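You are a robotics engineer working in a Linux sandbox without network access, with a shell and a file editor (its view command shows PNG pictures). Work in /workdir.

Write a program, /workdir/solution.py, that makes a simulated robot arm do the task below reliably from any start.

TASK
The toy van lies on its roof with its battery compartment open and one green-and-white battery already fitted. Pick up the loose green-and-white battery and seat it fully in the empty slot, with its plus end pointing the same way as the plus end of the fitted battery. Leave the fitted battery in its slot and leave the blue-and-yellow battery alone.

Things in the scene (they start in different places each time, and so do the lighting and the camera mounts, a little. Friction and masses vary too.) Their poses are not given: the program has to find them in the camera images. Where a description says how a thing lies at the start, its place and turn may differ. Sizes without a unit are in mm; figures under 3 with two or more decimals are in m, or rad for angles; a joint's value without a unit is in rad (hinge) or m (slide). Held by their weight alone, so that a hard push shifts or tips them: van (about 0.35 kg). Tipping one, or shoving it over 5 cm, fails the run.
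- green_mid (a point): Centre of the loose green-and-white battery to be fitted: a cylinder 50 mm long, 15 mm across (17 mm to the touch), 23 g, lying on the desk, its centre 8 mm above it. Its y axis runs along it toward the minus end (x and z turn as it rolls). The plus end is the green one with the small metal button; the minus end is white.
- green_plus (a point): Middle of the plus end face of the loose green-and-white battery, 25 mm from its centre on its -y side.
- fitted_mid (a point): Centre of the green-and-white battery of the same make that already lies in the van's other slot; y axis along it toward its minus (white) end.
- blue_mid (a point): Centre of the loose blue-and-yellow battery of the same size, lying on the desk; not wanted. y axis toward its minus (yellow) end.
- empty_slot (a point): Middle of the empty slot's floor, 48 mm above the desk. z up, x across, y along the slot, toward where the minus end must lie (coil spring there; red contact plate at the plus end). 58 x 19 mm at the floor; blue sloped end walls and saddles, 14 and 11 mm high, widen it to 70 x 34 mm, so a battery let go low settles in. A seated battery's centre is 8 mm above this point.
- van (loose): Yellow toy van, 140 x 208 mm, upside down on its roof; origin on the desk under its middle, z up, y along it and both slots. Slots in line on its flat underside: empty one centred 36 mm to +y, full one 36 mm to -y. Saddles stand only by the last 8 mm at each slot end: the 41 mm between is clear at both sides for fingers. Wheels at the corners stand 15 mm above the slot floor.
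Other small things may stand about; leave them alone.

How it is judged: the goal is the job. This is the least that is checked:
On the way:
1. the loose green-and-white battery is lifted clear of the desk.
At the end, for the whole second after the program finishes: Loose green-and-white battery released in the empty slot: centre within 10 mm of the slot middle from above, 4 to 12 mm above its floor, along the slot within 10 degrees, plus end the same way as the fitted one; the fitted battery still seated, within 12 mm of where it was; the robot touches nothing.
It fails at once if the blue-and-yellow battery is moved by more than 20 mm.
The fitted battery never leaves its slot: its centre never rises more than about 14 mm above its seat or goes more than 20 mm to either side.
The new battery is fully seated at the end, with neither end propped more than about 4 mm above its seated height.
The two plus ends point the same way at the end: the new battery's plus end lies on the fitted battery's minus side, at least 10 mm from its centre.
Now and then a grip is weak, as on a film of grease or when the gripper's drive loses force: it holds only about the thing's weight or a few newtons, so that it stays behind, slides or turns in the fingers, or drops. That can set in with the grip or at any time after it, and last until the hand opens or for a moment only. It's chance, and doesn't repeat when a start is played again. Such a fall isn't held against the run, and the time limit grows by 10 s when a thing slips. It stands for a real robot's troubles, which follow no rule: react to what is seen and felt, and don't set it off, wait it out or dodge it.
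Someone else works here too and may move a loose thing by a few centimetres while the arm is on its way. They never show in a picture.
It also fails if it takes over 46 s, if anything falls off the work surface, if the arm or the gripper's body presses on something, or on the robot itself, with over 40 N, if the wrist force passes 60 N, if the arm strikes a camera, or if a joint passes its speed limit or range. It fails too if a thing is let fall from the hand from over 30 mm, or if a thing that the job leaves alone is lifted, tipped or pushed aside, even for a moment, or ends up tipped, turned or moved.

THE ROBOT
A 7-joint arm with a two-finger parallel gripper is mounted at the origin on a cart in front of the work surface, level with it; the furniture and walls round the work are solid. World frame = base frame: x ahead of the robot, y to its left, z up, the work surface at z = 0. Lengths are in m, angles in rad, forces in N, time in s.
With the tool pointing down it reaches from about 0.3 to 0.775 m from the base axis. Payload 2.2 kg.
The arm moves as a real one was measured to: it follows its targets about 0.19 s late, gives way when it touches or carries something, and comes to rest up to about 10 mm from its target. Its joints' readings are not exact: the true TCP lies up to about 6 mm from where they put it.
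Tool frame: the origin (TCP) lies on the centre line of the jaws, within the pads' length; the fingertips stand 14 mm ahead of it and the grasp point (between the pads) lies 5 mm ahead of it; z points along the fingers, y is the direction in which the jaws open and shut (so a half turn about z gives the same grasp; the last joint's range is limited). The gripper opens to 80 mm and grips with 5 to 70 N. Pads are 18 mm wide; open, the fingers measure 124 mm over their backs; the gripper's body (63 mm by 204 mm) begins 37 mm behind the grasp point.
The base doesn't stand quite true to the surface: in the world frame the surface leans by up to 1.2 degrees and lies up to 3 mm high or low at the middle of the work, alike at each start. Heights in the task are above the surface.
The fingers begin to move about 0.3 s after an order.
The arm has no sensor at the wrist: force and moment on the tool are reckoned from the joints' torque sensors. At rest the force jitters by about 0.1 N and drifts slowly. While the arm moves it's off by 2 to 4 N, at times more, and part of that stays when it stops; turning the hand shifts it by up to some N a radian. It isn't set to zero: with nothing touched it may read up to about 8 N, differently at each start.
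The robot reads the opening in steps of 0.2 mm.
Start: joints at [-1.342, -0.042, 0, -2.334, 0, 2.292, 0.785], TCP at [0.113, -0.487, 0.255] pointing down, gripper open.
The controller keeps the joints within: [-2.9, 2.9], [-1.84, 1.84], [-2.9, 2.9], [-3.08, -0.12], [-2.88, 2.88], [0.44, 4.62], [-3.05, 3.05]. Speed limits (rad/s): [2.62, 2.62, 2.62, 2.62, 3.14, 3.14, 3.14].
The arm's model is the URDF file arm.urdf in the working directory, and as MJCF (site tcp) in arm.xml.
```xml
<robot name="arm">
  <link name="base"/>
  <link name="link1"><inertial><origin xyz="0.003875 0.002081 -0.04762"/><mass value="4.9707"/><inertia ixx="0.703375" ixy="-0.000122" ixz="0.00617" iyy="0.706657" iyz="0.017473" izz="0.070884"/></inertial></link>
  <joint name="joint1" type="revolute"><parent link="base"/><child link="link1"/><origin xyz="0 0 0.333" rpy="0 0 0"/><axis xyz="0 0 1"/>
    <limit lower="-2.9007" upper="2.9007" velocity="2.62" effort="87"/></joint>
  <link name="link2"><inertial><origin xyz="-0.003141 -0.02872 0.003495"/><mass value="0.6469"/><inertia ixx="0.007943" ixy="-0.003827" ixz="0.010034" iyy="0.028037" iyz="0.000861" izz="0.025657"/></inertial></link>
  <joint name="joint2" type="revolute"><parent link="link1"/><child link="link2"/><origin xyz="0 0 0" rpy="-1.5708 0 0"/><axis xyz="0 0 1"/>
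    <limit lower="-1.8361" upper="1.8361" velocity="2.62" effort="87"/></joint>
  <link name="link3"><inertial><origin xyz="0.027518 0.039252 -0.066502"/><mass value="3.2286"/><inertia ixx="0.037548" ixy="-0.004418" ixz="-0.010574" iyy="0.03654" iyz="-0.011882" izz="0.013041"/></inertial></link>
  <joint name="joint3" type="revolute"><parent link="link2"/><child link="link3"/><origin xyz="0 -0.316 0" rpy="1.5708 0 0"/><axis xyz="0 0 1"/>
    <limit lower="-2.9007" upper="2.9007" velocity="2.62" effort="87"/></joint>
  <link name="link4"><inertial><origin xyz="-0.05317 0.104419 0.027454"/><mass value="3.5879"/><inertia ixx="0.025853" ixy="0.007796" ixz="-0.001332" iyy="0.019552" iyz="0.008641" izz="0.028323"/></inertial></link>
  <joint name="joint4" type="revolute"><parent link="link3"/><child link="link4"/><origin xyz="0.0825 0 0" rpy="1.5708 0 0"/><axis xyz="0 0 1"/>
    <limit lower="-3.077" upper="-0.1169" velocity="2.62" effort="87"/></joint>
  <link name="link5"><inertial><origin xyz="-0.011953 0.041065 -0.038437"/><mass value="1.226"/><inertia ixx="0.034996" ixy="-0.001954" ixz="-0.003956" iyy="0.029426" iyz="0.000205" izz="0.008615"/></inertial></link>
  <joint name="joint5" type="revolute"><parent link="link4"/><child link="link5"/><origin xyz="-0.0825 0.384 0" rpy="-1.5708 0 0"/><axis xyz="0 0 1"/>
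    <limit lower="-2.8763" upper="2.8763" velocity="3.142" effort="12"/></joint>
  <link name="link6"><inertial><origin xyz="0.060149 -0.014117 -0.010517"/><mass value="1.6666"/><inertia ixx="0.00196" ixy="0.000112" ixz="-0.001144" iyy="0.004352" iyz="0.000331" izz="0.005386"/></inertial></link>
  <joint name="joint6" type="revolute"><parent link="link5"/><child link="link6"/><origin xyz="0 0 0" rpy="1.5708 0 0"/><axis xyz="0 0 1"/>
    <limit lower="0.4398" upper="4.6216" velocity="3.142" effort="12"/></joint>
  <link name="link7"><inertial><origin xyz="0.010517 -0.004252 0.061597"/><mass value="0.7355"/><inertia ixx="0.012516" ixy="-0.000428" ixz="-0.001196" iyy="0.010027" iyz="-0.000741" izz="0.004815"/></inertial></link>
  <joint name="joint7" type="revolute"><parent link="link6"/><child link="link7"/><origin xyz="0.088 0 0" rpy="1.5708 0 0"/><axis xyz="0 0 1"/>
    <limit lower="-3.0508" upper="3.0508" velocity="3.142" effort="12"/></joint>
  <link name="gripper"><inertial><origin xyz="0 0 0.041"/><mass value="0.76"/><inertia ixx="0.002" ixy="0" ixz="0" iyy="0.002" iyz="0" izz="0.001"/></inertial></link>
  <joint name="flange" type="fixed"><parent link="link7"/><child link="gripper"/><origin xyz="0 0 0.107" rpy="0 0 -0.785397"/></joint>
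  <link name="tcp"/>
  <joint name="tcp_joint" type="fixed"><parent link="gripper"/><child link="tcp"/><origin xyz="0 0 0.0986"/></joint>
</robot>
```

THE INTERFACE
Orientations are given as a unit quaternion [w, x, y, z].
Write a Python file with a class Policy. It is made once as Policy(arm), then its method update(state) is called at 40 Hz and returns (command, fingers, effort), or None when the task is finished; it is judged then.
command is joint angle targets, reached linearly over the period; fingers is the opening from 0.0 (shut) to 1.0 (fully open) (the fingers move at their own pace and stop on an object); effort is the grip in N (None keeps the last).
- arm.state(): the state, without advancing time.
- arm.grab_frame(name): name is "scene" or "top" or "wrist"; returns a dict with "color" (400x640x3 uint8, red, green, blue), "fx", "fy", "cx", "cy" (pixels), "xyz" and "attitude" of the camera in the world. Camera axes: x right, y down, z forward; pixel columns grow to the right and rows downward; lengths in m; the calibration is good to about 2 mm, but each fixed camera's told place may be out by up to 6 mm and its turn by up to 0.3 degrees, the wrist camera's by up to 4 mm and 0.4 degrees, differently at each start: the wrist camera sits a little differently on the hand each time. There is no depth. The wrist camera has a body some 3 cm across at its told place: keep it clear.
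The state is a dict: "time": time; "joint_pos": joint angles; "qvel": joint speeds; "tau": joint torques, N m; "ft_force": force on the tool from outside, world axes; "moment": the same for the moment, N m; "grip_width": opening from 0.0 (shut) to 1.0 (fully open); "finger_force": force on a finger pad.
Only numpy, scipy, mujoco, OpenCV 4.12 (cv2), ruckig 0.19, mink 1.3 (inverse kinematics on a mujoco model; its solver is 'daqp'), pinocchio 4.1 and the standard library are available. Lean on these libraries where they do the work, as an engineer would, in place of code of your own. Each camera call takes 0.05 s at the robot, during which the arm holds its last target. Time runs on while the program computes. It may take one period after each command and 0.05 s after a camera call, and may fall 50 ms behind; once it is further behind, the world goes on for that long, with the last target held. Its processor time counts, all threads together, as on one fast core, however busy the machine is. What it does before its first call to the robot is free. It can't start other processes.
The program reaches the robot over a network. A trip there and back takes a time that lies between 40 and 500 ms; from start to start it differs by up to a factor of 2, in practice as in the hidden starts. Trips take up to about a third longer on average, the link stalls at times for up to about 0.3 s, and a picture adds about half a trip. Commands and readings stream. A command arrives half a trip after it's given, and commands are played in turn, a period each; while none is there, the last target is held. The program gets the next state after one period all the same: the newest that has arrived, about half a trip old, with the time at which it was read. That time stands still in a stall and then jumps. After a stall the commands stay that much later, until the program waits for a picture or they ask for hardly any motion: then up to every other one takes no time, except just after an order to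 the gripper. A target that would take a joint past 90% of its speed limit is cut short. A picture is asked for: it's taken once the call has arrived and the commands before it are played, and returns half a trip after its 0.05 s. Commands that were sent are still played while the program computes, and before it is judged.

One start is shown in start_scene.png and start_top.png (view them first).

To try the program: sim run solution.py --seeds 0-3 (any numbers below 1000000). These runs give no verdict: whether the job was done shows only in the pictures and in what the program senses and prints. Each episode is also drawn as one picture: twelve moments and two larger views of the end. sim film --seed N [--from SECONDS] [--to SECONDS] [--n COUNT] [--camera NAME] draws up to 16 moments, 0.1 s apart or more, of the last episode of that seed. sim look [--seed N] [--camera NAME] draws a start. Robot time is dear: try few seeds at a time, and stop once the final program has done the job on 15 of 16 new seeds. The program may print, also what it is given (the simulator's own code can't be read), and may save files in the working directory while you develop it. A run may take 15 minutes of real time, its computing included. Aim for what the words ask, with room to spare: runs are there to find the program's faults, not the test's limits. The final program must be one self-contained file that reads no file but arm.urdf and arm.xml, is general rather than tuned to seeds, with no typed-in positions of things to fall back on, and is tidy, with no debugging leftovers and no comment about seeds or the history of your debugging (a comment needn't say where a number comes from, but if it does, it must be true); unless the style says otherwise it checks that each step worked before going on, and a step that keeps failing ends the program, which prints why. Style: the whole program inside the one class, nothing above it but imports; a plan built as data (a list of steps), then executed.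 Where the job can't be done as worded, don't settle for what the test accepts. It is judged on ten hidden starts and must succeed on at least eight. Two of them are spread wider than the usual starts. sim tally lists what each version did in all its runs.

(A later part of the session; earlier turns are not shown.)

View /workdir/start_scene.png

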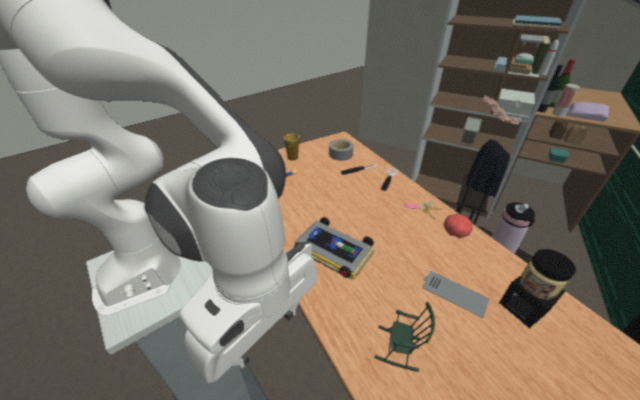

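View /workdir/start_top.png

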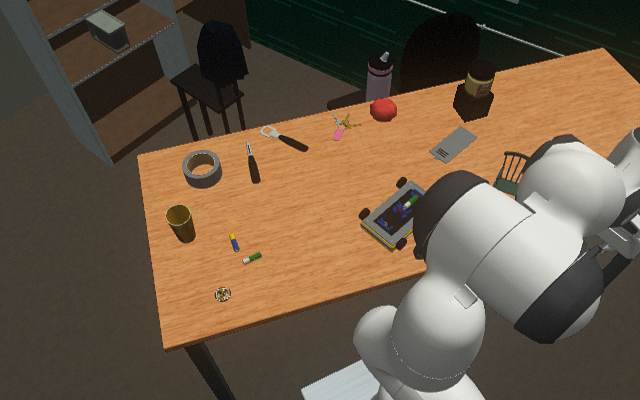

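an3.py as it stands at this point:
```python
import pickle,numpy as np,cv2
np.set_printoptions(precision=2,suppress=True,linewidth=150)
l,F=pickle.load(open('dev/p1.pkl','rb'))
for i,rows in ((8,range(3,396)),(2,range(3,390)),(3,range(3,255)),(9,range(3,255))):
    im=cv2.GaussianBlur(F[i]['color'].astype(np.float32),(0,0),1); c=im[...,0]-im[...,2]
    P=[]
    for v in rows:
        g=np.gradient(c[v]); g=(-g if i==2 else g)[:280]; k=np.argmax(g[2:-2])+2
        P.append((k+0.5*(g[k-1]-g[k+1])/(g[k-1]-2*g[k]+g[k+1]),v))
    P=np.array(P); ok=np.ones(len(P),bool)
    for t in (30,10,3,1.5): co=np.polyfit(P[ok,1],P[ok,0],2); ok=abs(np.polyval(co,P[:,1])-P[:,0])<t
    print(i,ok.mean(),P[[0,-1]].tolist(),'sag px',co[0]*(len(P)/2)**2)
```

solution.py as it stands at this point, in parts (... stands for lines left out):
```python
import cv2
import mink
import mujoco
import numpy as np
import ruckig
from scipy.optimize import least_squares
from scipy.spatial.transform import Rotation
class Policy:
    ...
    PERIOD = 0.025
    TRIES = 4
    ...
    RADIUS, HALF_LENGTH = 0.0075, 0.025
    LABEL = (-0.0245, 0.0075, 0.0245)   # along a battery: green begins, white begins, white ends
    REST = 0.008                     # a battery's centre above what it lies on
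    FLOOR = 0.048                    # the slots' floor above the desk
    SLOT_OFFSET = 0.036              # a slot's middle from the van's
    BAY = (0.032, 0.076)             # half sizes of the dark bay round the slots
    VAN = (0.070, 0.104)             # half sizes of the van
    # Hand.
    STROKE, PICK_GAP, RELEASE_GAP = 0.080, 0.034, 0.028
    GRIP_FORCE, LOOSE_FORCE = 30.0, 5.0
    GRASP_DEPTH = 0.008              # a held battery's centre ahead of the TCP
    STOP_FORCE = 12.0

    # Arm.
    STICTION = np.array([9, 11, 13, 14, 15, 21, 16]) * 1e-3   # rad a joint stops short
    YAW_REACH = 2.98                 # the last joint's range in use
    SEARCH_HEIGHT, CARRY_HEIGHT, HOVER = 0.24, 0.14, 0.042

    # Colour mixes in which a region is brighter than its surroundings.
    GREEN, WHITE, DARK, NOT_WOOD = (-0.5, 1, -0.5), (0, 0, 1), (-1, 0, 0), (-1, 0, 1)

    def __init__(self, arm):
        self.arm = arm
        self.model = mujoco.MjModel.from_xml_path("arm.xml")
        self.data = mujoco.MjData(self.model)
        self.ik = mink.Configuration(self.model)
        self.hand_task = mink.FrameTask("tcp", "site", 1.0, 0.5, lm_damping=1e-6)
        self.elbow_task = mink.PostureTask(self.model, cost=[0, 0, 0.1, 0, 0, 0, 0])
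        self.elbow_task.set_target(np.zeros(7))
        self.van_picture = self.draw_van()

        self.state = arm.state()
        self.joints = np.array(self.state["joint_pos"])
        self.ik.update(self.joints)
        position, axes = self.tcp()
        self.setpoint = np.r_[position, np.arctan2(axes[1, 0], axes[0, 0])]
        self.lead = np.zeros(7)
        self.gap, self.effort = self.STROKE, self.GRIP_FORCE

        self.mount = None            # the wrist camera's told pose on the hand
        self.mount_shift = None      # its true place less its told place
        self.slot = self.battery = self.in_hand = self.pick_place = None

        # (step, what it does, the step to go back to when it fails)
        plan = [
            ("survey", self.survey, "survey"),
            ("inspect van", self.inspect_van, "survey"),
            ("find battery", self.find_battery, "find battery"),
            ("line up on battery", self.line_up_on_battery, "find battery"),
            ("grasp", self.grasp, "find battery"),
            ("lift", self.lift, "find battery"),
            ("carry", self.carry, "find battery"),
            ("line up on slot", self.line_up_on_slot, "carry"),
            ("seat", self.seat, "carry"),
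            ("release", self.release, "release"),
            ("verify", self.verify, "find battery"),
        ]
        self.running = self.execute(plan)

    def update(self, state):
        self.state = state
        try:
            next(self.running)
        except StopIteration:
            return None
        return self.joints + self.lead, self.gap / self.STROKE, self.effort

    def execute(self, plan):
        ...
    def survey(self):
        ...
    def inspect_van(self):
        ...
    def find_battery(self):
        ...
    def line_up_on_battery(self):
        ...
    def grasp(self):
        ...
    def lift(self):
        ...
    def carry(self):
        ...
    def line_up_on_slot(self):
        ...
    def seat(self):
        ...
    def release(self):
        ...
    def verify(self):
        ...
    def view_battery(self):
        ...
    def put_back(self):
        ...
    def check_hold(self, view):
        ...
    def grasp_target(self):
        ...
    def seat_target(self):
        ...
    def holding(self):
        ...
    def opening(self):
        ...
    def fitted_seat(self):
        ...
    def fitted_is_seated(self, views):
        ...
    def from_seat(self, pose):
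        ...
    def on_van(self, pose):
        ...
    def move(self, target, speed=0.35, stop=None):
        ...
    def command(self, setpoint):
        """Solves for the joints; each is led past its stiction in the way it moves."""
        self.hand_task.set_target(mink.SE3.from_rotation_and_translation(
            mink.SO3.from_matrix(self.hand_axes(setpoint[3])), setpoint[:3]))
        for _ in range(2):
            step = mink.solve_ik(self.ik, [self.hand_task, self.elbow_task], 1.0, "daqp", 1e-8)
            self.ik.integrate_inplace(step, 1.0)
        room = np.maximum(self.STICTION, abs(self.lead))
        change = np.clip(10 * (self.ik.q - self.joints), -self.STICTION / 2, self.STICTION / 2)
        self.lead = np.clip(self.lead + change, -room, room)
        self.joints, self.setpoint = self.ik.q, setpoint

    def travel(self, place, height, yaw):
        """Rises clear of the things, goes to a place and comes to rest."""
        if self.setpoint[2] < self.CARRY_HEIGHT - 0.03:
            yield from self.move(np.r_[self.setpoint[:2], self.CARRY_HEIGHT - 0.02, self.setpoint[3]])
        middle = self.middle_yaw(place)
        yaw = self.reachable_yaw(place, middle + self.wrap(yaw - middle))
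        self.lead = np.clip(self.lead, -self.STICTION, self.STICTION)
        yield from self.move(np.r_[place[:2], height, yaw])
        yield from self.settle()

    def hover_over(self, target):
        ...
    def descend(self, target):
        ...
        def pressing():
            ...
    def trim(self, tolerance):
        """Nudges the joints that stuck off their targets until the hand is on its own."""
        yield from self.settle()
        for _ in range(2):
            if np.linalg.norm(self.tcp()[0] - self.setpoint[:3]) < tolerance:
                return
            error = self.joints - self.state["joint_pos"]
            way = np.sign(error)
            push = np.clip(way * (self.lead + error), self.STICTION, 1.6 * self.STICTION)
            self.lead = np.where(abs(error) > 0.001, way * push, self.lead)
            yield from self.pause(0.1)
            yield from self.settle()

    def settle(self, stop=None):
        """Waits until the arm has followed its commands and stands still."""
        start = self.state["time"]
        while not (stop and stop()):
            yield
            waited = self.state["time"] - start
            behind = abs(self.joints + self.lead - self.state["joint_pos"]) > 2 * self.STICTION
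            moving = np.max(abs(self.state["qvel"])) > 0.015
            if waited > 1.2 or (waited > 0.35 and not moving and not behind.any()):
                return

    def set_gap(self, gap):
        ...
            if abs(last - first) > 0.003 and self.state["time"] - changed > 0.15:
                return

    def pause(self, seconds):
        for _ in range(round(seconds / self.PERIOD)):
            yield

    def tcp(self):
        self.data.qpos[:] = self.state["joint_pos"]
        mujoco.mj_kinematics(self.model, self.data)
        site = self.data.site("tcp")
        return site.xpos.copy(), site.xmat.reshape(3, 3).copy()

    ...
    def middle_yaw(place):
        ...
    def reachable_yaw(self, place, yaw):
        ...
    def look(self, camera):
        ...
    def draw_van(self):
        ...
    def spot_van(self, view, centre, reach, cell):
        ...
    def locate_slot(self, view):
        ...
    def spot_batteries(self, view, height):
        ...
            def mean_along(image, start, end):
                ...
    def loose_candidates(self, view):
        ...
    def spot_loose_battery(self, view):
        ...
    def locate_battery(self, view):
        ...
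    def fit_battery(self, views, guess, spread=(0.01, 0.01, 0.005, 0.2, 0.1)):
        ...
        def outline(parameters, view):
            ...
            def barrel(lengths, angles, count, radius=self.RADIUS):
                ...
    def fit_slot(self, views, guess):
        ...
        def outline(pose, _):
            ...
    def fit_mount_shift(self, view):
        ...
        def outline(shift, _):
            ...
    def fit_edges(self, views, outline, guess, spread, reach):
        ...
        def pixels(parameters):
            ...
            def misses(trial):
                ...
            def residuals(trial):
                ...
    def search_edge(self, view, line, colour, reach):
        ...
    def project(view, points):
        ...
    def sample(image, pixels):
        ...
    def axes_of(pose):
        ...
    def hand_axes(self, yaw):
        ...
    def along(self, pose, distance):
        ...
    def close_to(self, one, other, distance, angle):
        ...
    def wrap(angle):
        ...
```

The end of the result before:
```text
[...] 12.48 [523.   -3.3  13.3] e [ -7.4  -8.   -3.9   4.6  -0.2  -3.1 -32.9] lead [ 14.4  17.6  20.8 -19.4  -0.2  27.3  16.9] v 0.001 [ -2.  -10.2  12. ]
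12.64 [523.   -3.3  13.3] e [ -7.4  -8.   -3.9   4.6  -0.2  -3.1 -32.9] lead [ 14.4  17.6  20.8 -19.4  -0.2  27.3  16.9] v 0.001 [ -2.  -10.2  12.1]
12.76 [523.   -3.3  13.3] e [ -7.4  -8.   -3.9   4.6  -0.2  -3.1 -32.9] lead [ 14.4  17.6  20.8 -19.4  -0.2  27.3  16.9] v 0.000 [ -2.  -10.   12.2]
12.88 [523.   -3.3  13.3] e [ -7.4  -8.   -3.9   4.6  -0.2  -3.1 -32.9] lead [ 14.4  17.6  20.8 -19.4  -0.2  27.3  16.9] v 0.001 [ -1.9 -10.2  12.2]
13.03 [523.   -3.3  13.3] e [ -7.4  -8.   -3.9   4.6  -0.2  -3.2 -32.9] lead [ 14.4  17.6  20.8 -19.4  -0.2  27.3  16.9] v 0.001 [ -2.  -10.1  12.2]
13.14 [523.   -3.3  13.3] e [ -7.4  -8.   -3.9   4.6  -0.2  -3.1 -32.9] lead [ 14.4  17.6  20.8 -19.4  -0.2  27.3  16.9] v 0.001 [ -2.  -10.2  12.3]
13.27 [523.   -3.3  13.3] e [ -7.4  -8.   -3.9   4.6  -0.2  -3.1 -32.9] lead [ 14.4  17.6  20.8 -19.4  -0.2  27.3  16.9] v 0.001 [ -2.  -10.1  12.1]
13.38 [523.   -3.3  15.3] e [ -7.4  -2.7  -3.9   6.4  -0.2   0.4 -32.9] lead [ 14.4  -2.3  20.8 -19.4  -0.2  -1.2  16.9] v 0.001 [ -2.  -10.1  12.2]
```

```bash
cd /workdir; sim film --seed 1 --from 8.5 --to 13.5 --n 6 --camera wrist; cat > an5.py <<'E'
import pickle,numpy as np,mujoco,sys
np.set_printoptions(precision=2,suppress=True,linewidth=200,sign=' ')
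m=mujoco.MjModel.from_xml_path('arm.xml');d=mujoco.MjData(m)
def K(q,kx):
    d.qpos[:]=q;mujoco.mj_forward(m,d);J=np.zeros((6,7));mujoco.mj_jacSite(m,d,J[:3],J[3:],0)
    return np.diag([40,30,50,25,35,25,10])+J.T@np.diag([kx]*3+[15]*3)@J
for tag in ('p1','496f','c6f5'):
    l,F=pickle.load(open(f'dev/{tag}.pkl','rb')); last=-1
    C=np.array([e[2]+(e[3] if tag!='p1' else 0) for e in l])
    for i in range(16,len(l)):
        st=l[i][0]
        if np.ptp(C[i-14:i],axis=0).max()<1e-4 and abs(st['qvel']).max()<0.025 and st['time']-last>1 and st['time']<25:
            last=st['time']; q=st['joint_pos']; print(tag,'%.1f'%last,K(q,400)@(C[i-1]-q),K(q,750)@(C[i-1]-q),st['ft_force'])
E
python3 an5.py
```

```text
picture: /workdir/pics/part_0_1.png
p1 3.4 [ 0.12  0.67 -0.91  0.13 -0.24 -0.87 -0.41] [-0.29  0.75 -1.33  0.11 -0.32 -0.85 -0.41] [-5.1   2.05 -0.81]
p1 5.2 [ 0.07 -0.66 -0.97  0.31 -0.24  0.95 -0.36] [-0.36 -0.85 -1.42  0.57 -0.31  1.05 -0.36] [-3.28  2.43  0.2 ]
p1 7.0 [ 0.04 -0.27 -1.03  0.32 -0.25  0.97 -0.36] [-0.43 -0.28 -1.53  0.54 -0.3   1.08 -0.36] [-2.18  0.76 -0.61]
p1 8.8 [ 0.02  0.26 -1.08  0.02 -0.25  0.93 -0.36] [-0.47  0.6  -1.6  -0.02 -0.29  0.97 -0.36] [-4.03  2.71 -1.23]
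p1 10.5 [-0.01  0.34 -1.13  0.26 -0.25  0.96 -0.36] [-0.53  0.66 -1.69  0.33 -0.28  1.05 -0.36] [-2.9   2.33  0.42]
p1 13.6 [-0.32 -0.54 -0.72 -1.39  0.14  0.56  0.39] [-0.5  -0.3  -0.9  -2.15  0.12  0.2   0.39] [-1.63  2.78 -1.23]
p1 15.3 [-0.23 -0.61 -0.61  1.04  0.16  0.95  0.33] [-0.38 -1.   -0.76  1.73  0.15  1.22  0.33] [-2.67  2.37 -2.61]
p1 17.2 [-0.25 -0.09 -0.63  1.12  0.17  0.97  0.33] [-0.42 -0.24 -0.82  1.78  0.17  1.25  0.33] [-2.74  4.48 -1.04]
p1 19.0 [-0.26  0.53 -0.65  0.76  0.18  0.9   0.33] [-0.43  0.77 -0.84  1.1   0.18  1.07  0.33] [-1.92  0.41 -0.44]
p1 20.0 [-0.26  0.9  -0.65  0.23  0.18  0.7   0.33] [-0.43  1.44 -0.84  0.2   0.18  0.74  0.33] [-2.55  0.48 -0.82]
p1 21.2 [-0.26  0.9  -0.64  0.23  0.18  0.7   0.33] [-0.43  1.44 -0.84  0.2   0.18  0.74  0.33] [-2.43  0.26 -0.7 ]
p1 22.2 [-0.26  0.9  -0.64  0.22  0.18  0.7   0.33] [-0.43  1.45 -0.84  0.2   0.18  0.74  0.33] [-2.57  0.27 -0.71]
p1 23.3 [-0.25  0.9  -0.64  0.23  0.18  0.7   0.33] [-0.42  1.44 -0.83  0.2   0.18  0.74  0.33] [-2.53  0.46 -0.53]
496f 3.5 [-0.09  0.79 -1.02  0.18 -0.3  -0.84 -0.42] [-0.64  0.95 -1.58  0.15 -0.39 -0.81 -0.42] [-3.84  2.9  -1.26]
496f 5.6 [-0.15  0.15 -0.76 -0.88  0.16  0.66  0.37] [-0.3   0.59 -0.91 -1.44  0.15  0.46  0.37] [-2.97  2.69 -0.88]
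496f 7.1 [-0.55  0.36 -0.69  0.38 -0.19  0.64 -0.37] [-1.11  0.58 -1.32  0.53 -0.19  0.72 -0.37] [-3.4   1.59 -0.76]
496f 8.3 [ 0.24 -0.7   0.02 -0.1   0.11  0.66  0.26] [ 0.44 -0.93  0.24 -0.07  0.11  0.65  0.26] [-2.52  1.19 -0.97]
496f 10.2 [ 0.18  1.25 -0.03  0.43  0.12  0.86  0.27] [ 0.33  1.98  0.15  0.45  0.11  0.91  0.27] [-0.92  2.12 -0.62]
496f 11.2 [ 5.72  6.12  6.88 -5.46 -0.41 -1.22 -0.15] [ 9.83 10.59 11.68 -9.58 -0.55 -2.66 -0.15] [-1.89 -7.61  9.67]
496f 12.3 [ 6.6   6.66  8.04 -6.18 -0.06 -1.38  0.58] [ 11.66  11.57  13.94 -10.81  -0.24  -3.     0.58] [ -1.68 -10.03  11.86]
496f 15.0 [-0.49 -0.05 -0.64 -1.56  0.14 -1.24  0.3 ] [-0.75  0.08 -0.91 -2.47  0.12 -1.67  0.3 ] [-2.57  0.86 -1.26]
496f 16.7 [-0.67  0.39 -0.79  0.4  -0.    0.65 -0.04] [-1.18  0.62 -1.36  0.56  0.    0.74 -0.04] [-4.33  3.02 -0.21]
496f 17.8 [-0.15 -0.33 -0.37 -0.21  0.15  0.44  0.28] [-0.22 -0.38 -0.45 -0.3   0.15  0.4   0.28] [-2.16  3.92  0.25]
496f 19.7 [-0.65  1.2  -0.81  0.45 -0.16  0.87 -0.36] [-1.27  1.9  -1.53  0.48 -0.14  0.92 -0.36] [-4.02  1.8  -0.55]
496f 20.7 [-5.39  6.05 -7.07 -5.46  0.28 -1.24  0.  ] [ -9.49  10.47 -11.88  -9.58   0.43  -2.68   0.  ] [-1.5  11.88  9.17]
496f 21.8 [-6.73  6.73 -8.77 -6.38  0.38 -1.49  0.04] [-11.83  11.71 -14.74 -11.12   0.56  -3.16   0.04] [  0.29  14.53  10.63]
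496f 24.5 [ 0.54 -0.01  0.27 -1.49 -0.15 -1.23 -0.27] [ 0.71  0.12  0.45 -2.36 -0.13 -1.64 -0.27] [-2.34  3.2  -2.11]
c6f5 3.4 [-0.32  0.96 -1.14  0.27 -0.33 -0.92 -0.41] [-1.02  1.19 -1.8   0.22 -0.46 -0.88 -0.41] [ 0.    0.28 -3.6 ]
c6f5 6.2 [ 0.05  0.86 -0.65  0.62 -0.25  1.01 -0.41] [-0.31  1.4  -1.02  0.82 -0.29  1.23 -0.41] [-0.59 -1.48 -4.57]
c6f5 7.9 [-0.37  0.28 -0.56  0.66 -0.21  0.77 -0.37] [-0.84  0.44 -1.08  0.95 -0.23  0.94 -0.37] [-2.18 -2.05 -5.26]
c6f5 9.2 [ 0.72 -0.8   0.35  0.03  0.11  0.81  0.23] [ 1.2  -1.09  0.87  0.16  0.13  0.83  0.23] [-2.31 -2.73 -4.79]
c6f5 11.1 [ 0.76  1.22  0.33  0.66 -0.22  1.04 -0.37] [ 1.02  1.97  0.62  0.77 -0.22  1.18 -0.37] [-1.2  -2.13 -4.17]
c6f5 12.1 [ 6.28  6.68  7.42 -5.32  0.1  -1.03  0.02] [11.09 11.7  12.78 -9.41  0.2  -2.38  0.02] [  1.17 -10.91   8.11]
c6f5 13.1 [ 8.14  7.02  9.69 -5.73  0.82 -1.04  0.16] [ 14.48  12.33  16.75 -10.11   0.96  -2.5    0.16] [ -0.36 -13.66   9.56]
c6f5 15.8 [-0.02 -0.04 -0.25 -1.52  0.8  -1.12  0.23] [ 0.05  0.09 -0.18 -2.35  0.81 -1.56  0.23] [-3.02  0.54 -4.46]
c6f5 17.5 [ 1.02  0.61  0.62  0.94  0.86  1.05  0.36] [ 1.81  0.94  1.47  1.32  0.9   1.3   0.36] [-2.06 -1.15 -6.04]
c6f5 18.7 [ 0.43  0.07  0.14 -0.46  0.5   0.23 -0.31] [ 0.57  0.28  0.29 -0.72  0.51  0.13 -0.31] [-2.25 -1.74 -4.49]
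c6f5 20.6 [-0.03  1.19 -0.26  0.67  0.46  1.03 -0.35] [-0.22  1.93 -0.48  0.79  0.46  1.18 -0.35] [-1.97 -0.78 -4.89]
c6f5 21.7 [-1.08  6.89 -3.07 -5.44  0.35 -1.11 -0.37] [-2.58 12.06 -4.76 -9.62  0.31 -2.48 -0.37] [-0.5   2.86  3.93]
c6f5 22.7 [-1.71  7.22 -4.07 -5.84  0.31 -1.14 -0.39] [ -3.8   12.68  -6.39 -10.3    0.26  -2.62  -0.39] [-0.31  3.84  3.97]
```

View /workdir/pics/part_0_1.png

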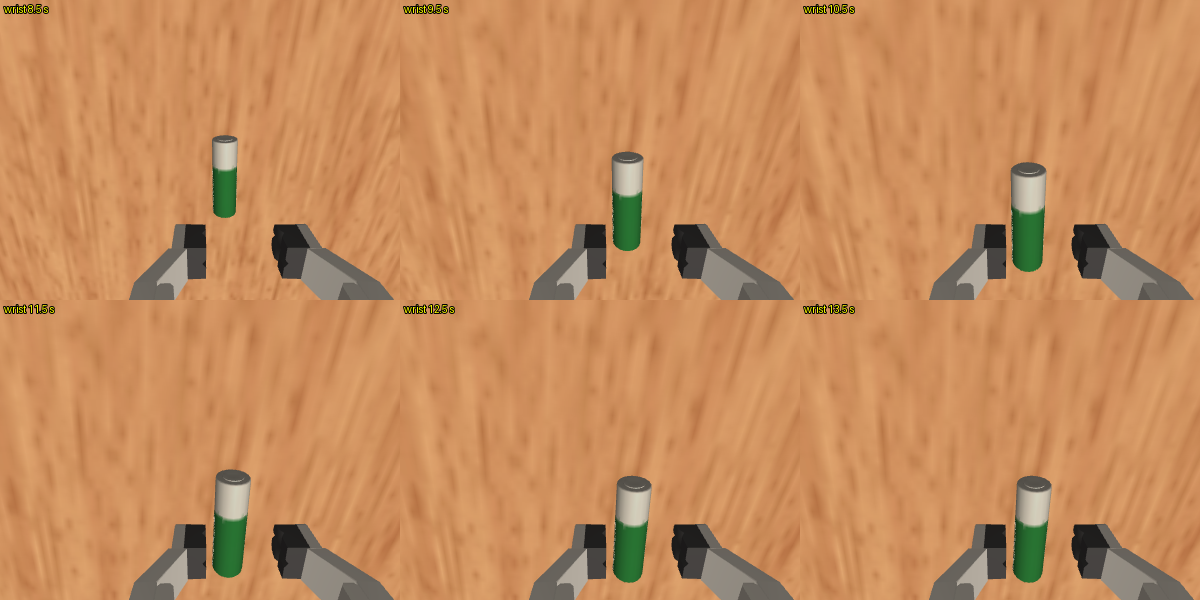

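```bash
cd /workdir; cat > rep.py <<'E'
import pickle,numpy as np,mujoco
np.set_printoptions(precision=3,suppress=True,linewidth=200,sign=' ')
class Rep:
    dt=0.005
    def __init__(s,p,q):
        s.m=m=mujoco.MjModel.from_xml_path('arm.xml'); s.d=mujoco.MjData(m); m.opt.timestep=s.dt; m.opt.gravity[:]=0
        s.p=p; s.Kq=np.array([40,30,50,25,35,25,10])*p[7]; s.Kx=np.r_[[750*p[8]]*3,[15*p[9]]*3]; s.Dx=np.r_[[37*p[11]]*3,[2*p[12]]*3]
        m.dof_damping[:]=np.array([4,6,5,5,3,2,1])*p[10]
        s.f=p[:7]; s.d.qpos[:]=q; s.J=np.zeros((6,7)); s.M=np.zeros((7,7)); s.c=np.array(q); s.fr=np.zeros(7); s.ext=lambda d:np.zeros(3)
    def step(s,c):
        m,d,J=s.m,s.d,s.J; s.c+=(c-s.c)*min(1,s.dt/s.p[13])
        mujoco.mj_forward(m,d); mujoco.mj_jacSite(m,d,J[:3],J[3:],0); mujoco.mj_fullM(m,s.M,d.qM) if hasattr(d,'qM') else mujoco.mj_fullM(m,d,s.M)
        e=s.c-d.qpos; D=np.diag(m.dof_damping)+J.T@(s.Dx[:,None]*J)
        tau=s.Kq*e+J.T@(s.Kx*(J@e))-d.qfrc_bias+J[:3].T@s.ext(d)
        A=np.linalg.inv(s.M+s.dt*D)*s.dt; v=A@(s.M@d.qvel/s.dt+tau+s.fr)
        for it in range(3):
            for j in range(7):
                n=min(max(s.fr[j]-v[j]/A[j,j],-s.f[j]),s.f[j]); v+=A[:,j]*(n-s.fr[j]); s.fr[j]=n
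        d.qvel[:]=v; d.qpos+=v*s.dt
def roll(p,tag,T0,T1):
    l=LOG[tag]; l=[e for e in l if T0<=e[0]['time']<T1]
    t=np.array([e[0]['time'] for e in l]); C=np.array([e[2]+(e[3] if tag!='p1' else 0) for e in l]); Q=np.array([e[0]['joint_pos'] for e in l]); V=np.array([abs(e[0]['qvel']).max() for e in l])
    tt=np.arange(t[0],t[-1],Rep.dt); tc=t+np.arange(len(t))*1e-7+p[14]
    Ci=np.array([np.interp(tt,tc,C[:,j]) for j in range(7)]).T
    r=Rep(p,Q[0]); out=[]
    for c in Ci: r.step(c); out.append(r.d.qpos.copy())
    out=np.array(out); E=np.array([np.interp(t,tt,out[:,j]) for j in range(7)]).T-Q
    return E*1000/(1+V[:,None]*20)
SEG=[('p1',0,20),('496f',0,10),('496f',14.9,19.3),('c6f5',0,10.8)]
def res(lp): return np.concatenate([roll(np.exp(lp),*s)[::2].ravel() for s in SEG])
if __name__=='__main__':
    LOG={t:pickle.load(open(f'dev/{t}.pkl','rb'))[0] for t in ('p1','496f','c6f5')}
    from multiprocessing import Pool
    lp=lp0=np.log([1.1,1.5,1.3,2,0.8,1.2,0.38,1,1,1,1,1,1,0.03,0.1])
    with Pool(4) as P:
        for it in range(7):
            R=P.map(res,[lp]+[lp+0.04*e for e in np.eye(len(lp))]); r=R[0]; J=np.array([(x-r)/0.04 for x in R[1:]]).T
            print(np.exp(lp),np.sqrt((r.reshape(-1,7)**2).mean(0)),flush=True)
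            w=1/np.sqrt(1+(r/1)**2); H=J.T@(w[:,None]*J); lp=lp-np.clip(np.linalg.solve(H+30*np.eye(len(lp)),J.T@(w*r)+5*(lp-lp0)),-.4,.4)
    np.save('dev/par.npy',np.exp(lp))
E
time OMP_NUM_THREADS=1 python3 rep.py
```

```text
multiprocessing.pool.RemoteTraceback: 
"""
Traceback (most recent call last):
  File "/workdir/rep.py", line 30, in res
    def res(lp): return np.concatenate([roll(np.exp(lp),*s)[::2].ravel() for s in SEG])
                                        ~~~~^^^^^^^^^^^^^^^
  File "/workdir/rep.py", line 26, in roll
    for c in Ci: r.step(c); out.append(r.d.qpos.copy())
                 ~~~~~~^^^
  File "/workdir/rep.py", line 12, in step
    mujoco.mj_forward(m,d); mujoco.mj_jacSite(m,d,J[:3],J[3:],0); mujoco.mj_fullM(m,s.M,d.qM) if hasattr(d,'qM') else mujoco.mj_fullM(m,d,s.M)
                                                                  ~~~~~~~~~~~~~~~^^^^^^^^^^^^
TypeError: mj_fullM(): incompatible function arguments. The following argument types are supported:
    1. (m: mujoco._structs.MjModel, d: mujoco._structs.MjData, dst: typing.Annotated[numpy.typing.NDArray[numpy.float64], "[m, n]", "flags.writeable", "flags.c_contiguous"]) -> None

Invoked with: <mujoco._structs.MjModel object at 0x7fddd657be30>, array([[ 0.,  0.,  0.,  0.,  0.,  0.,  0.],
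       [ 0.,  0.,  0.,  0.,  0.,  0.,  0.],
       [ 0.,  0.,  0.,  0.,  0.,  0.,  0.],
       [ 0.,  0.,  0.,  0.,  0.,  0.,  0.],
       [ 0.,  0.,  0.,  0.,  0.,  0.,  0.],
       [ 0.,  0.,  0.,  0.,  0.,  0.,  0.],
       [ 0.,  0.,  0.,  0.,  0.,  0.,  0.]]), array([ 1.418,  1.902, -0.022,  1.287, -0.02 ,  1.159,  1.179, -0.013, -0.844, -0.012,  0.073,  0.022, -0.027, -0.012, -0.026,  0.088, -0.   ,  0.174,  0.002, -0.133,  0.002,  0.034, -0.002,  0.004,
       -0.002, -0.01 ,  0.001, -0.01 ])
"""

The above exception was the direct cause of the following exception:

Traceback (most recent call last):
  File "/workdir/rep.py", line 37, in <module>
    R=P.map(res,[lp]+[lp+0.04*e for e in np.eye(len(lp))]); r=R[0]; J=np.array([(x-r)/0.04 for x in R[1:]]).T
TypeError: mj_fullM(): incompatible function arguments. The following argument types are supported:
    1. (m: mujoco._structs.MjModel, d: mujoco._structs.MjData, dst: typing.Annotated[numpy.typing.NDArray[numpy.float64], "[m, n]", "flags.writeable", "flags.c_contiguous"]) -> None

Invoked with: <mujoco._structs.MjModel object at 0x7fddd657be30>, array([[ 0.,  0.,  0.,  0.,  0.,  0.,  0.],
       [ 0.,  0.,  0.,  0.,  0.,  0.,  0.],
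       [ 0.,  0.,  0.,  0.,  0.,  0.,  0.],
       [ 0.,  0.,  0.,  0.,  0.,  0.,  0.],
       [ 0.,  0.,  0.,  0.,  0.,  0.,  0.],
       [ 0.,  0.,  0.,  0.,  0.,  0.,  0.],
       [ 0.,  0.,  0.,  0.,  0.,  0.,  0.]]), array([ 1.418,  1.902, -0.022,  1.287, -0.02 ,  1.159,  1.179, -0.013, -0.844, -0.012,  0.073,  0.022, -0.027, -0.012, -0.026,  0.088, -0.   ,  0.174,  0.002, -0.133,  0.002,  0.034, -0.002,  0.004,
       -0.002, -0.01 ,  0.001, -0.01 ])

real	0m0.330s
user	0m0.331s
sys	0m0.083s
```

```bash
cd /workdir; sed -i "s/mujoco.mj_fullM(m,s.M,d.qM) if hasattr(d,'qM') else //" rep.py; time OMP_NUM_THREADS=1 python3 rep.py
```

```text
[ 1.1   1.5   1.3   2.    0.8   1.2   0.38  1.    1.    1.    1.    1.    1.    0.03  0.1 ] [ 3.341  5.71   2.68   7.697  2.398  7.963  4.416]
[ 1.019  1.387  1.067  1.776  0.944  1.32   0.459  1.242  0.989  1.346  1.283  1.056  1.256  0.021  0.149] [ 2.642  4.14   1.943  5.608  1.182  5.308  3.288]
[ 1.097  1.067  1.053  1.473  1.326  1.446  0.612  1.585  0.841  1.761  1.81   1.029  1.364  0.018  0.223] [ 1.804  2.449  1.461  3.858  0.386  2.779  1.939]
[ 1.467  0.992  1.273  1.219  1.607  1.532  0.597  1.662  0.722  1.661  1.868  0.878  1.256  0.012  0.265] [ 1.522  1.991  1.313  3.165  0.016  2.141  1.375]
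[ 1.57   1.015  1.34   1.126  2.16   1.592  0.627  1.689  0.718  1.833  1.841  0.855  1.351  0.009  0.274] [ 1.565  1.897  1.312  2.921  0.008  2.007  1.342]
[ 1.551  0.975  1.289  1.041  1.83   1.612  0.665  1.638  0.677  2.128  1.815  0.788  1.626  0.007  0.273] [ 1.617  1.916  1.223  2.869  0.008  1.955  1.31 ]
[ 1.529  0.942  1.265  0.97   1.595  1.594  0.69   1.558  0.656  2.358  1.761  0.784  1.866  0.006  0.271] [ 1.661  1.914  1.147  2.855  0.086  1.945  1.292]

real	0m18.242s
user	1m9.150s
sys	0m0.088s
```

```bash
cd /workdir; python3 - <<'E'
s=open('rep.py').read()
s=s.replace("tc=t+np.arange(len(t))*1e-7+p[14]","t2=t.copy(); j=np.flatnonzero(np.diff(t)>0.12); t2[j]=t[j+1]-0.025; tc=t2+np.arange(len(t))*1e-7+p[14]")
s=s.replace("return E*1000/(1+V[:,None]*20)","Vm=np.array([V[max(0,i-2):i+10].max() for i in range(len(V))]); return E*1000/(1+Vm[:,None]*60)")
s=s.replace("range(7):\n            R=","range(12):\n            R=").replace("H+30*","H+20*").replace("5*(lp-lp0)","10*(lp-lp0)")
open('rep.py','w').write(s)
E
OMP_NUM_THREADS=1 python3 rep.py; python3 - <<'E'
import pickle,numpy as np
np.set_printoptions(precision=2,suppress=True,linewidth=200,sign=' ')
l,F=pickle.load(open('dev/p1.pkl','rb'))
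for st,x,q,f in l:
    if 4.0<st['time']<5.2: print('%.3f'%st['time'],(q[[1,3,5]]-l[0][2][[1,3,5]])*1000,(st['joint_pos'][[1,3,5]]-l[0][2][[1,3,5]])*1000,st['qvel'][[1,3,5]],st['tau'][[1,3,5]])
E
```

```text
[ 1.1   1.5   1.3   2.    0.8   1.2   0.38  1.    1.    1.    1.    1.    1.    0.03  0.1 ] [ 1.316  3.234  1.298  4.465  1.703  4.357  1.627]
[ 1.026  1.372  1.126  1.679  1.193  1.442  0.567  1.162  0.909  1.492  1.306  0.942  1.492  0.02   0.149] [ 1.04   2.293  0.749  3.413  0.435  3.134  1.439]
[ 1.412  1.066  1.209  1.467  1.563  1.646  0.683  1.69   0.706  2.009  1.948  0.77   1.715  0.013  0.223] [ 0.858  1.209  0.678  2.013  0.029  1.3    0.664]
[ 1.441  0.936  1.156  1.047  1.549  1.457  0.592  1.441  0.66   1.798  1.696  0.903  1.307  0.012  0.266] [ 0.669  0.958  0.62   1.54   0.073  1.196  0.493]
[ 1.419  0.876  1.083  0.883  1.576  1.378  0.6    1.272  0.589  2.054  1.546  0.816  1.557  0.018  0.253] [ 0.628  0.945  0.452  1.446  0.008  1.163  0.457]
[ 1.459  0.87   1.076  0.836  1.478  1.389  0.641  1.226  0.561  2.38   1.48   0.777  1.837  0.024  0.246] [ 0.667  0.957  0.402  1.424  0.029  1.116  0.453]
[ 1.405  0.824  1.028  0.781  1.431  1.323  0.629  1.144  0.545  2.382  1.421  0.8    1.934  0.024  0.241] [ 0.661  0.957  0.378  1.422  0.033  1.12   0.441]
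[ 1.338  0.803  0.989  0.743  1.4    1.263  0.614  1.069  0.545  2.367  1.356  0.837  1.979  0.027  0.235] [ 0.648  0.946  0.366  1.427  0.029  1.148  0.431]
[ 1.293  0.798  0.965  0.725  1.434  1.227  0.6    1.025  0.55   2.32   1.318  0.868  1.973  0.026  0.235] [ 0.631  0.929  0.359  1.436  0.01   1.183  0.424]
[ 1.298  0.82   0.978  0.735  1.449  1.242  0.604  1.034  0.558  2.348  1.314  0.862  1.98   0.027  0.235] [ 0.629  0.923  0.362  1.437  0.006  1.192  0.42 ]
[ 1.328  0.845  1.001  0.752  1.264  1.261  0.602  1.064  0.567  2.303  1.331  0.859  1.917  0.024  0.24 ] [ 0.63   0.914  0.371  1.434  0.218  1.196  0.446]
[ 1.373  0.873  1.03   0.783  1.497  1.319  0.626  1.124  0.572  2.378  1.379  0.825  1.958  0.021  0.246] [ 0.641  0.922  0.384  1.429  0.014  1.172  0.419]
4.158 [148.67 228.35 -79.68] [138.39 212.4  -55.89] [-0. -0.  0.] [-31.52  24.14   2.32]
4.200 [149.17 227.91 -78.73] [138.41 212.4  -55.88] [-0.  0. -0.] [-31.53  23.99   2.22]
4.225 [150.16 227.05 -76.89] [138.41 212.41 -55.88] [ 0. -0. -0.] [-31.56  24.1    2.2 ]
4.233 [151.79 225.66 -73.86] [138.41 212.4  -55.88] [-0. -0.  0.] [-31.5   24.14   2.35]
4.258 [154.25 223.6  -69.35] [138.38 212.42 -55.88] [-0. -0. -0.] [-31.52  23.89   2.26]
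4.292 [157.7  220.79 -63.1 ] [138.41 212.41 -55.89] [-0.  0.  0.] [-31.52  24.1    2.26]
4.317 [162.17 217.28 -55.11] [138.42 212.42 -55.86] [ 0.  0. -0.] [-31.64  24.14   2.42]
4.350 [167.6  213.21 -45.61] [138.4  212.4  -55.88] [-0. -0.  0.] [-31.54  24.12   2.35]
4.375 [173.84 208.76 -34.92] [138.41 212.42 -55.89] [-0.  0. -0.] [-31.5   24.15   2.33]
4.383 [180.79 204.11 -23.32] [138.38 212.4  -55.88] [ 0.  0. -0.] [-31.66  24.12   2.39]
4.408 [188.27 199.41 -11.14] [138.4  212.41 -55.88] [-0. -0.  0.] [-31.5   24.     2.28]
4.442 [ 196.14  194.8     1.34] [138.4 212.4 -55.9] [-0. -0.  0.] [-31.38  23.92   2.33]
4.467 [ 204.21  190.4    13.81] [138.42 212.41 -55.88] [ 0.  0.  0.] [-31.    23.79   2.38]
4.483 [ 212.29  186.3    25.99] [138.48 212.42 -55.86] [ 0.  0. -0.] [-30.8   23.48   2.36]
4.508 [ 220.17  182.59   37.58] [138.68 212.42 -55.89] [ 0.01  0.   -0.  ] [-30.54  23.22   2.49]
4.533 [ 227.61  179.31   48.3 ] [139.13 212.4  -55.88] [ 0.02  0.   -0.  ] [-30.2   22.82   2.67]
4.567 [ 234.38  176.52   57.86] [140.32 212.42 -55.89] [ 0.05  0.    0.  ] [-29.6   22.02   2.7 ]
4.592 [ 240.24  174.25   65.98] [141.79 212.41 -55.91] [ 0.07 -0.   -0.  ] [-28.78  21.39   3.04]
4.617 [ 244.94  172.51   72.43] [143.93 212.39 -55.88] [ 0.1 -0.   0. ] [-28.24  20.7    3.31]
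4.642 [ 248.44  171.27   77.16] [146.76 212.3  -55.88] [ 0.13 -0.01  0.  ] [-27.62  19.74   3.47]
4.675 [ 250.84  170.45   80.39] [151.65 211.62 -54.45] [ 0.17 -0.04  0.1 ] [-27.57  19.83   3.73]
4.700 [ 252.34  169.94   82.4 ] [156.13 210.38 -50.89] [ 0.2  -0.06  0.19] [-28.03  19.89   3.7 ]
4.717 [ 253.15  169.67   83.48] [159.54 209.14 -47.25] [ 0.21 -0.08  0.24] [-27.88  19.68   3.6 ]
4.742 [ 253.48  169.56   83.92] [165.23 206.79 -40.24] [ 0.24 -0.11  0.31] [-28.16  19.44   3.47]
4.767 [ 253.55  169.54   84.01] [171.63 203.87 -31.65] [ 0.27 -0.12  0.37] [-28.26  19.61   3.6 ]
4.792 [ 253.55  169.54   84.01] [178.63 200.57 -21.98] [ 0.29 -0.14  0.4 ] [-29.48  19.79   3.43]
4.817 [ 253.55  169.54   84.01] [186.19 197.07 -11.67] [ 0.31 -0.14  0.42] [-30.3   20.24   3.54]
4.850 [ 253.55  169.54   84.01] [ 196.83  192.41    2.4 ] [ 0.33 -0.14  0.42] [-30.93  20.4    3.4 ]
4.875 [ 253.55  169.54   84.01] [ 205.    189.16   12.57] [ 0.33 -0.12  0.39] [-32.35  21.13   3.53]
4.892 [ 253.55  169.54   84.01] [ 210.45  187.21   19.01] [ 0.33 -0.11  0.37] [-33.18  21.74   3.72]
4.908 [ 253.55  169.54   84.01] [ 215.81  185.43   24.97] [ 0.32 -0.1   0.34] [-34.61  22.64   3.81]
4.933 [ 253.55  169.54   84.01] [ 223.55  183.23   33.1 ] [ 0.3  -0.08  0.3 ] [-35.16  22.74   3.81]
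4.958 [ 253.55  169.54   84.01] [ 230.81  181.62   40.05] [ 0.28 -0.05  0.26] [-36.08  22.6    3.7 ]
5.000 [ 253.55  169.54   84.01] [ 241.38  180.16   49.03] [ 0.23 -0.02  0.18] [-36.27  22.86   3.89]
5.025 [ 253.55  169.54   84.01] [ 246.69  179.93   52.84] [ 0.19  0.    0.13] [-36.47  22.26   3.71]
5.050 [ 253.55  169.54   84.01] [ 251.01  179.93   55.82] [ 0.15 -0.    0.11] [-36.3   22.56   3.81]
5.075 [ 253.55  169.54   84.01] [ 254.33  179.94   58.08] [ 0.11  0.    0.08] [-36.45  22.72   3.89]
5.100 [ 253.55  169.54   84.01] [ 256.73  179.94   59.67] [ 0.08 -0.    0.05] [-35.52  21.82   3.63]
5.125 [ 253.55  169.54   84.01] [ 258.25  179.93   60.68] [ 0.05  0.    0.03] [-35.03  21.6    3.63]
5.150 [ 253.55  169.54   84.01] [ 259.06  179.92   61.14] [ 0.02 -0.    0.01] [-34.56  21.46   3.65]
5.175 [ 253.55  169.54   84.01] [ 259.24  179.94   61.22] [-0. -0. -0.] [-34.21  21.26   3.54]
```

```bash
cd /workdir; python3 - <<'E'
s=open('solution.py').read()
a=s.index("    STICTION ="); b=s.index("    YAW_REACH")
s=s[:a]+'''    # Arm. Its stiffness and friction are rough fits to logged moves.
    JOINT_STIFFNESS = np.array([44, 33, 55, 28, 38, 28, 11])
    HAND_STIFFNESS = np.array([430, 430, 430, 34, 34, 34])
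    FRICTION = 0.8 * np.array([1.35, 0.85, 1.0, 0.8, 1.3, 1.3, 0.6])
'''.replace("    # Arm. Its","    # Its")+s[b:]
s=s.replace("    # Arm.\n    # Its","    # Arm. Its")
s=s.replace("self.lead = np.zeros(7)","self.push = np.zeros(7)      # torque added to overcome each joint's friction")
s=s.replace("        return self.joints + self.lead, self.gap","        lead = np.linalg.solve(self.stiffness(), self.push)\n        return self.joints + lead, self.gap")
a=s.index("        room = np.maximum"); b=s.index("        self.joints, self.setpoint = self.ik.q")
s=s[:a]+'''        self.push = self.FRICTION * np.clip(
            0.9 * self.push / self.FRICTION + 1000 * (self.ik.q - self.joints), -1, 1)
'''+s[b:]
s=s.replace("        self.lead = np.clip(self.lead, -self.STICTION, self.STICTION)\n","")
s=s.replace('''            push = np.clip(way * (self.lead + error), self.STICTION, 1.6 * self.STICTION)
            self.lead = np.where(abs(error) > 0.001, way * push, self.lead)
''','''            withstood = way * (self.push + self.stiffness() @ error)
            self.push = way * np.clip(withstood, self.FRICTION, 2 * self.FRICTION) * (abs(error) > 0.001)
''')
s=s.replace('''            behind = abs(self.joints + self.lead - self.state["joint_pos"]) > 2 * self.STICTION
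''','''            behind = abs(self.joints - self.state["joint_pos"]) > 0.04
''')
s=s.replace('''    def tcp(self):''','''    def stiffness(self):
        """Joint torques per radian that the joints are off their targets."""
        jacobian = self.ik.get_frame_jacobian("tcp", "site")
        return np.diag(self.JOINT_STIFFNESS) + jacobian.T @ (self.HAND_STIFFNESS[:, None] * jacobian)

    def tcp(self):''')
open('solution.py','w').write(s)
E
cat > t3.py <<'E'
import numpy as np,solution,sys
from rep import Rep
from multiprocessing import Pool
np.set_printoptions(precision=1,suppress=True,linewidth=200,sign=' ')
q0=np.array([-1.342,-0.042,0,-2.334,0,2.292,0.785])
def trial(a):
    seed,alpha,par=a; rng=np.random.default_rng(seed); r=Rep(par,q0)
    class A:
        def state(s): return dict(time=0,joint_pos=q0,qvel=q0*0,ft_force=np.zeros(3),grip_width=1)
    class P(solution.Policy):
        FRICTION=solution.Policy.FRICTION*alpha+1e-6
    p=P(A()); out=[]
    def E(): 
        e=1000*(p.tcp()[0]-p.setpoint[:3]); out.extend([np.hypot(*e[:2]),e[2]])
    def g():
        b=np.r_[rng.uniform(.35,.62),rng.uniform(-.3,.25),0.016,rng.uniform(-3,3),0]
        yield from p.travel(p.along(b,-0.06),0.14,b[3]); E(); t0=p.state['time']
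        aim=np.r_[b[:3],p.setpoint[3]]
        yield from p.move(aim+[0,0,.042,0],speed=.2); yield from p.settle(); E()
        yield from p.trim(0.002); E(); t1=p.state['time']
        yield from p.move(aim+[0,0,.008,0],speed=.06);yield from p.move(aim,speed=.02); yield from p.settle(); E()
        yield from p.trim(0.002); E(); out.extend([t1-t0,p.state['time']-t1])
    p.running=g(); t=0; Q=[q0]*10
    while True:
        c=p.update(dict(time=t,joint_pos=r.d.qpos.copy(),qvel=r.d.qvel.copy(),ft_force=np.zeros(3),grip_width=1))
        if c is None: return out
        Q.append(c[0]); a=Q.pop(0)
        for k in range(5): r.step(a+(Q[0]-a)*(k+1)/5)
        t+=.025
if __name__=='__main__':
  for par in (np.load('dev/par.npy'),np.array([1.1,1.5,1.3,2,0.8,1.2,0.38,1,1,1,1.3,1,1,0.03,0.1])):
    for al in (0,0.7,1,1.25):
        with Pool(4) as P: R=np.array(P.map(trial,[(s,al,par) for s in range(24)]))
        print(al,'mean',R.mean(0),'max',abs(R).max(0))
E
OMP_NUM_THREADS=1 python3 t3.py
```

```text
0 mean [ 3.8  0.6  2.4  0.6  2.2  1.   3.8  4.9  3.4  4.9  2.2  3. ] max [ 4.9  4.2  5.4  3.   5.3  2.9  6.   5.1  5.7  5.1  2.6  3. ]
0.7 mean [ 2.8 -0.9  1.9 -1.8  1.  -0.5  2.1  2.2  0.8  0.4  2.   2.6] max [ 4.2  3.3  4.4  3.8  1.9  1.   2.7  2.4  1.7  0.5  2.6  2.7]
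1 mean [ 3.1 -1.3  2.4 -2.8  0.8 -0.8  1.3  1.   0.9  1.1  2.1  2.1] max [ 4.2  3.5  3.7  4.8  1.7  1.8  2.1  1.2  1.2  1.2  2.3  2.6]
1.25 mean [ 3.5 -1.7  3.2 -3.6  0.6  0.2  0.7  0.1  0.4  0.1  2.2  2. ] max [ 4.8  3.5  4.6  5.6  1.   0.5  1.1  0.3  0.9  0.2  2.3  2.1]
0 mean [ 5.1  1.4  4.1  0.7  4.   0.7  5.3  5.1  5.   5.2  3.9  2.9] max [ 7.1  4.7  5.4  3.4  5.3  3.5  7.5  6.7  7.   6.6  5.8  3. ]
0.7 mean [ 3.5  0.5  3.5 -1.9  1.6 -0.8  4.9  2.9  1.8  1.6  2.3  3. ] max [ 5.4  2.2  4.9  5.8  2.9  3.   5.5  4.   2.6  2.3  2.6  3.1]
1 mean [ 3.2  0.2  3.8 -3.   1.4 -0.9  4.5  1.8  1.   1.3  2.5  2.9] max [ 5.1  2.3  5.1  6.1  3.   2.5  5.   2.8  1.9  1.7  2.8  3.1]
1.25 mean [ 3.1 -0.1  4.2 -3.9  3.1 -0.5  4.4  0.8  2.3  0.7  2.7  3.1] max [ 4.9  3.1  5.5  6.7  5.1  1.5  4.6  1.9  3.5  0.9  2.9  3.3]
```

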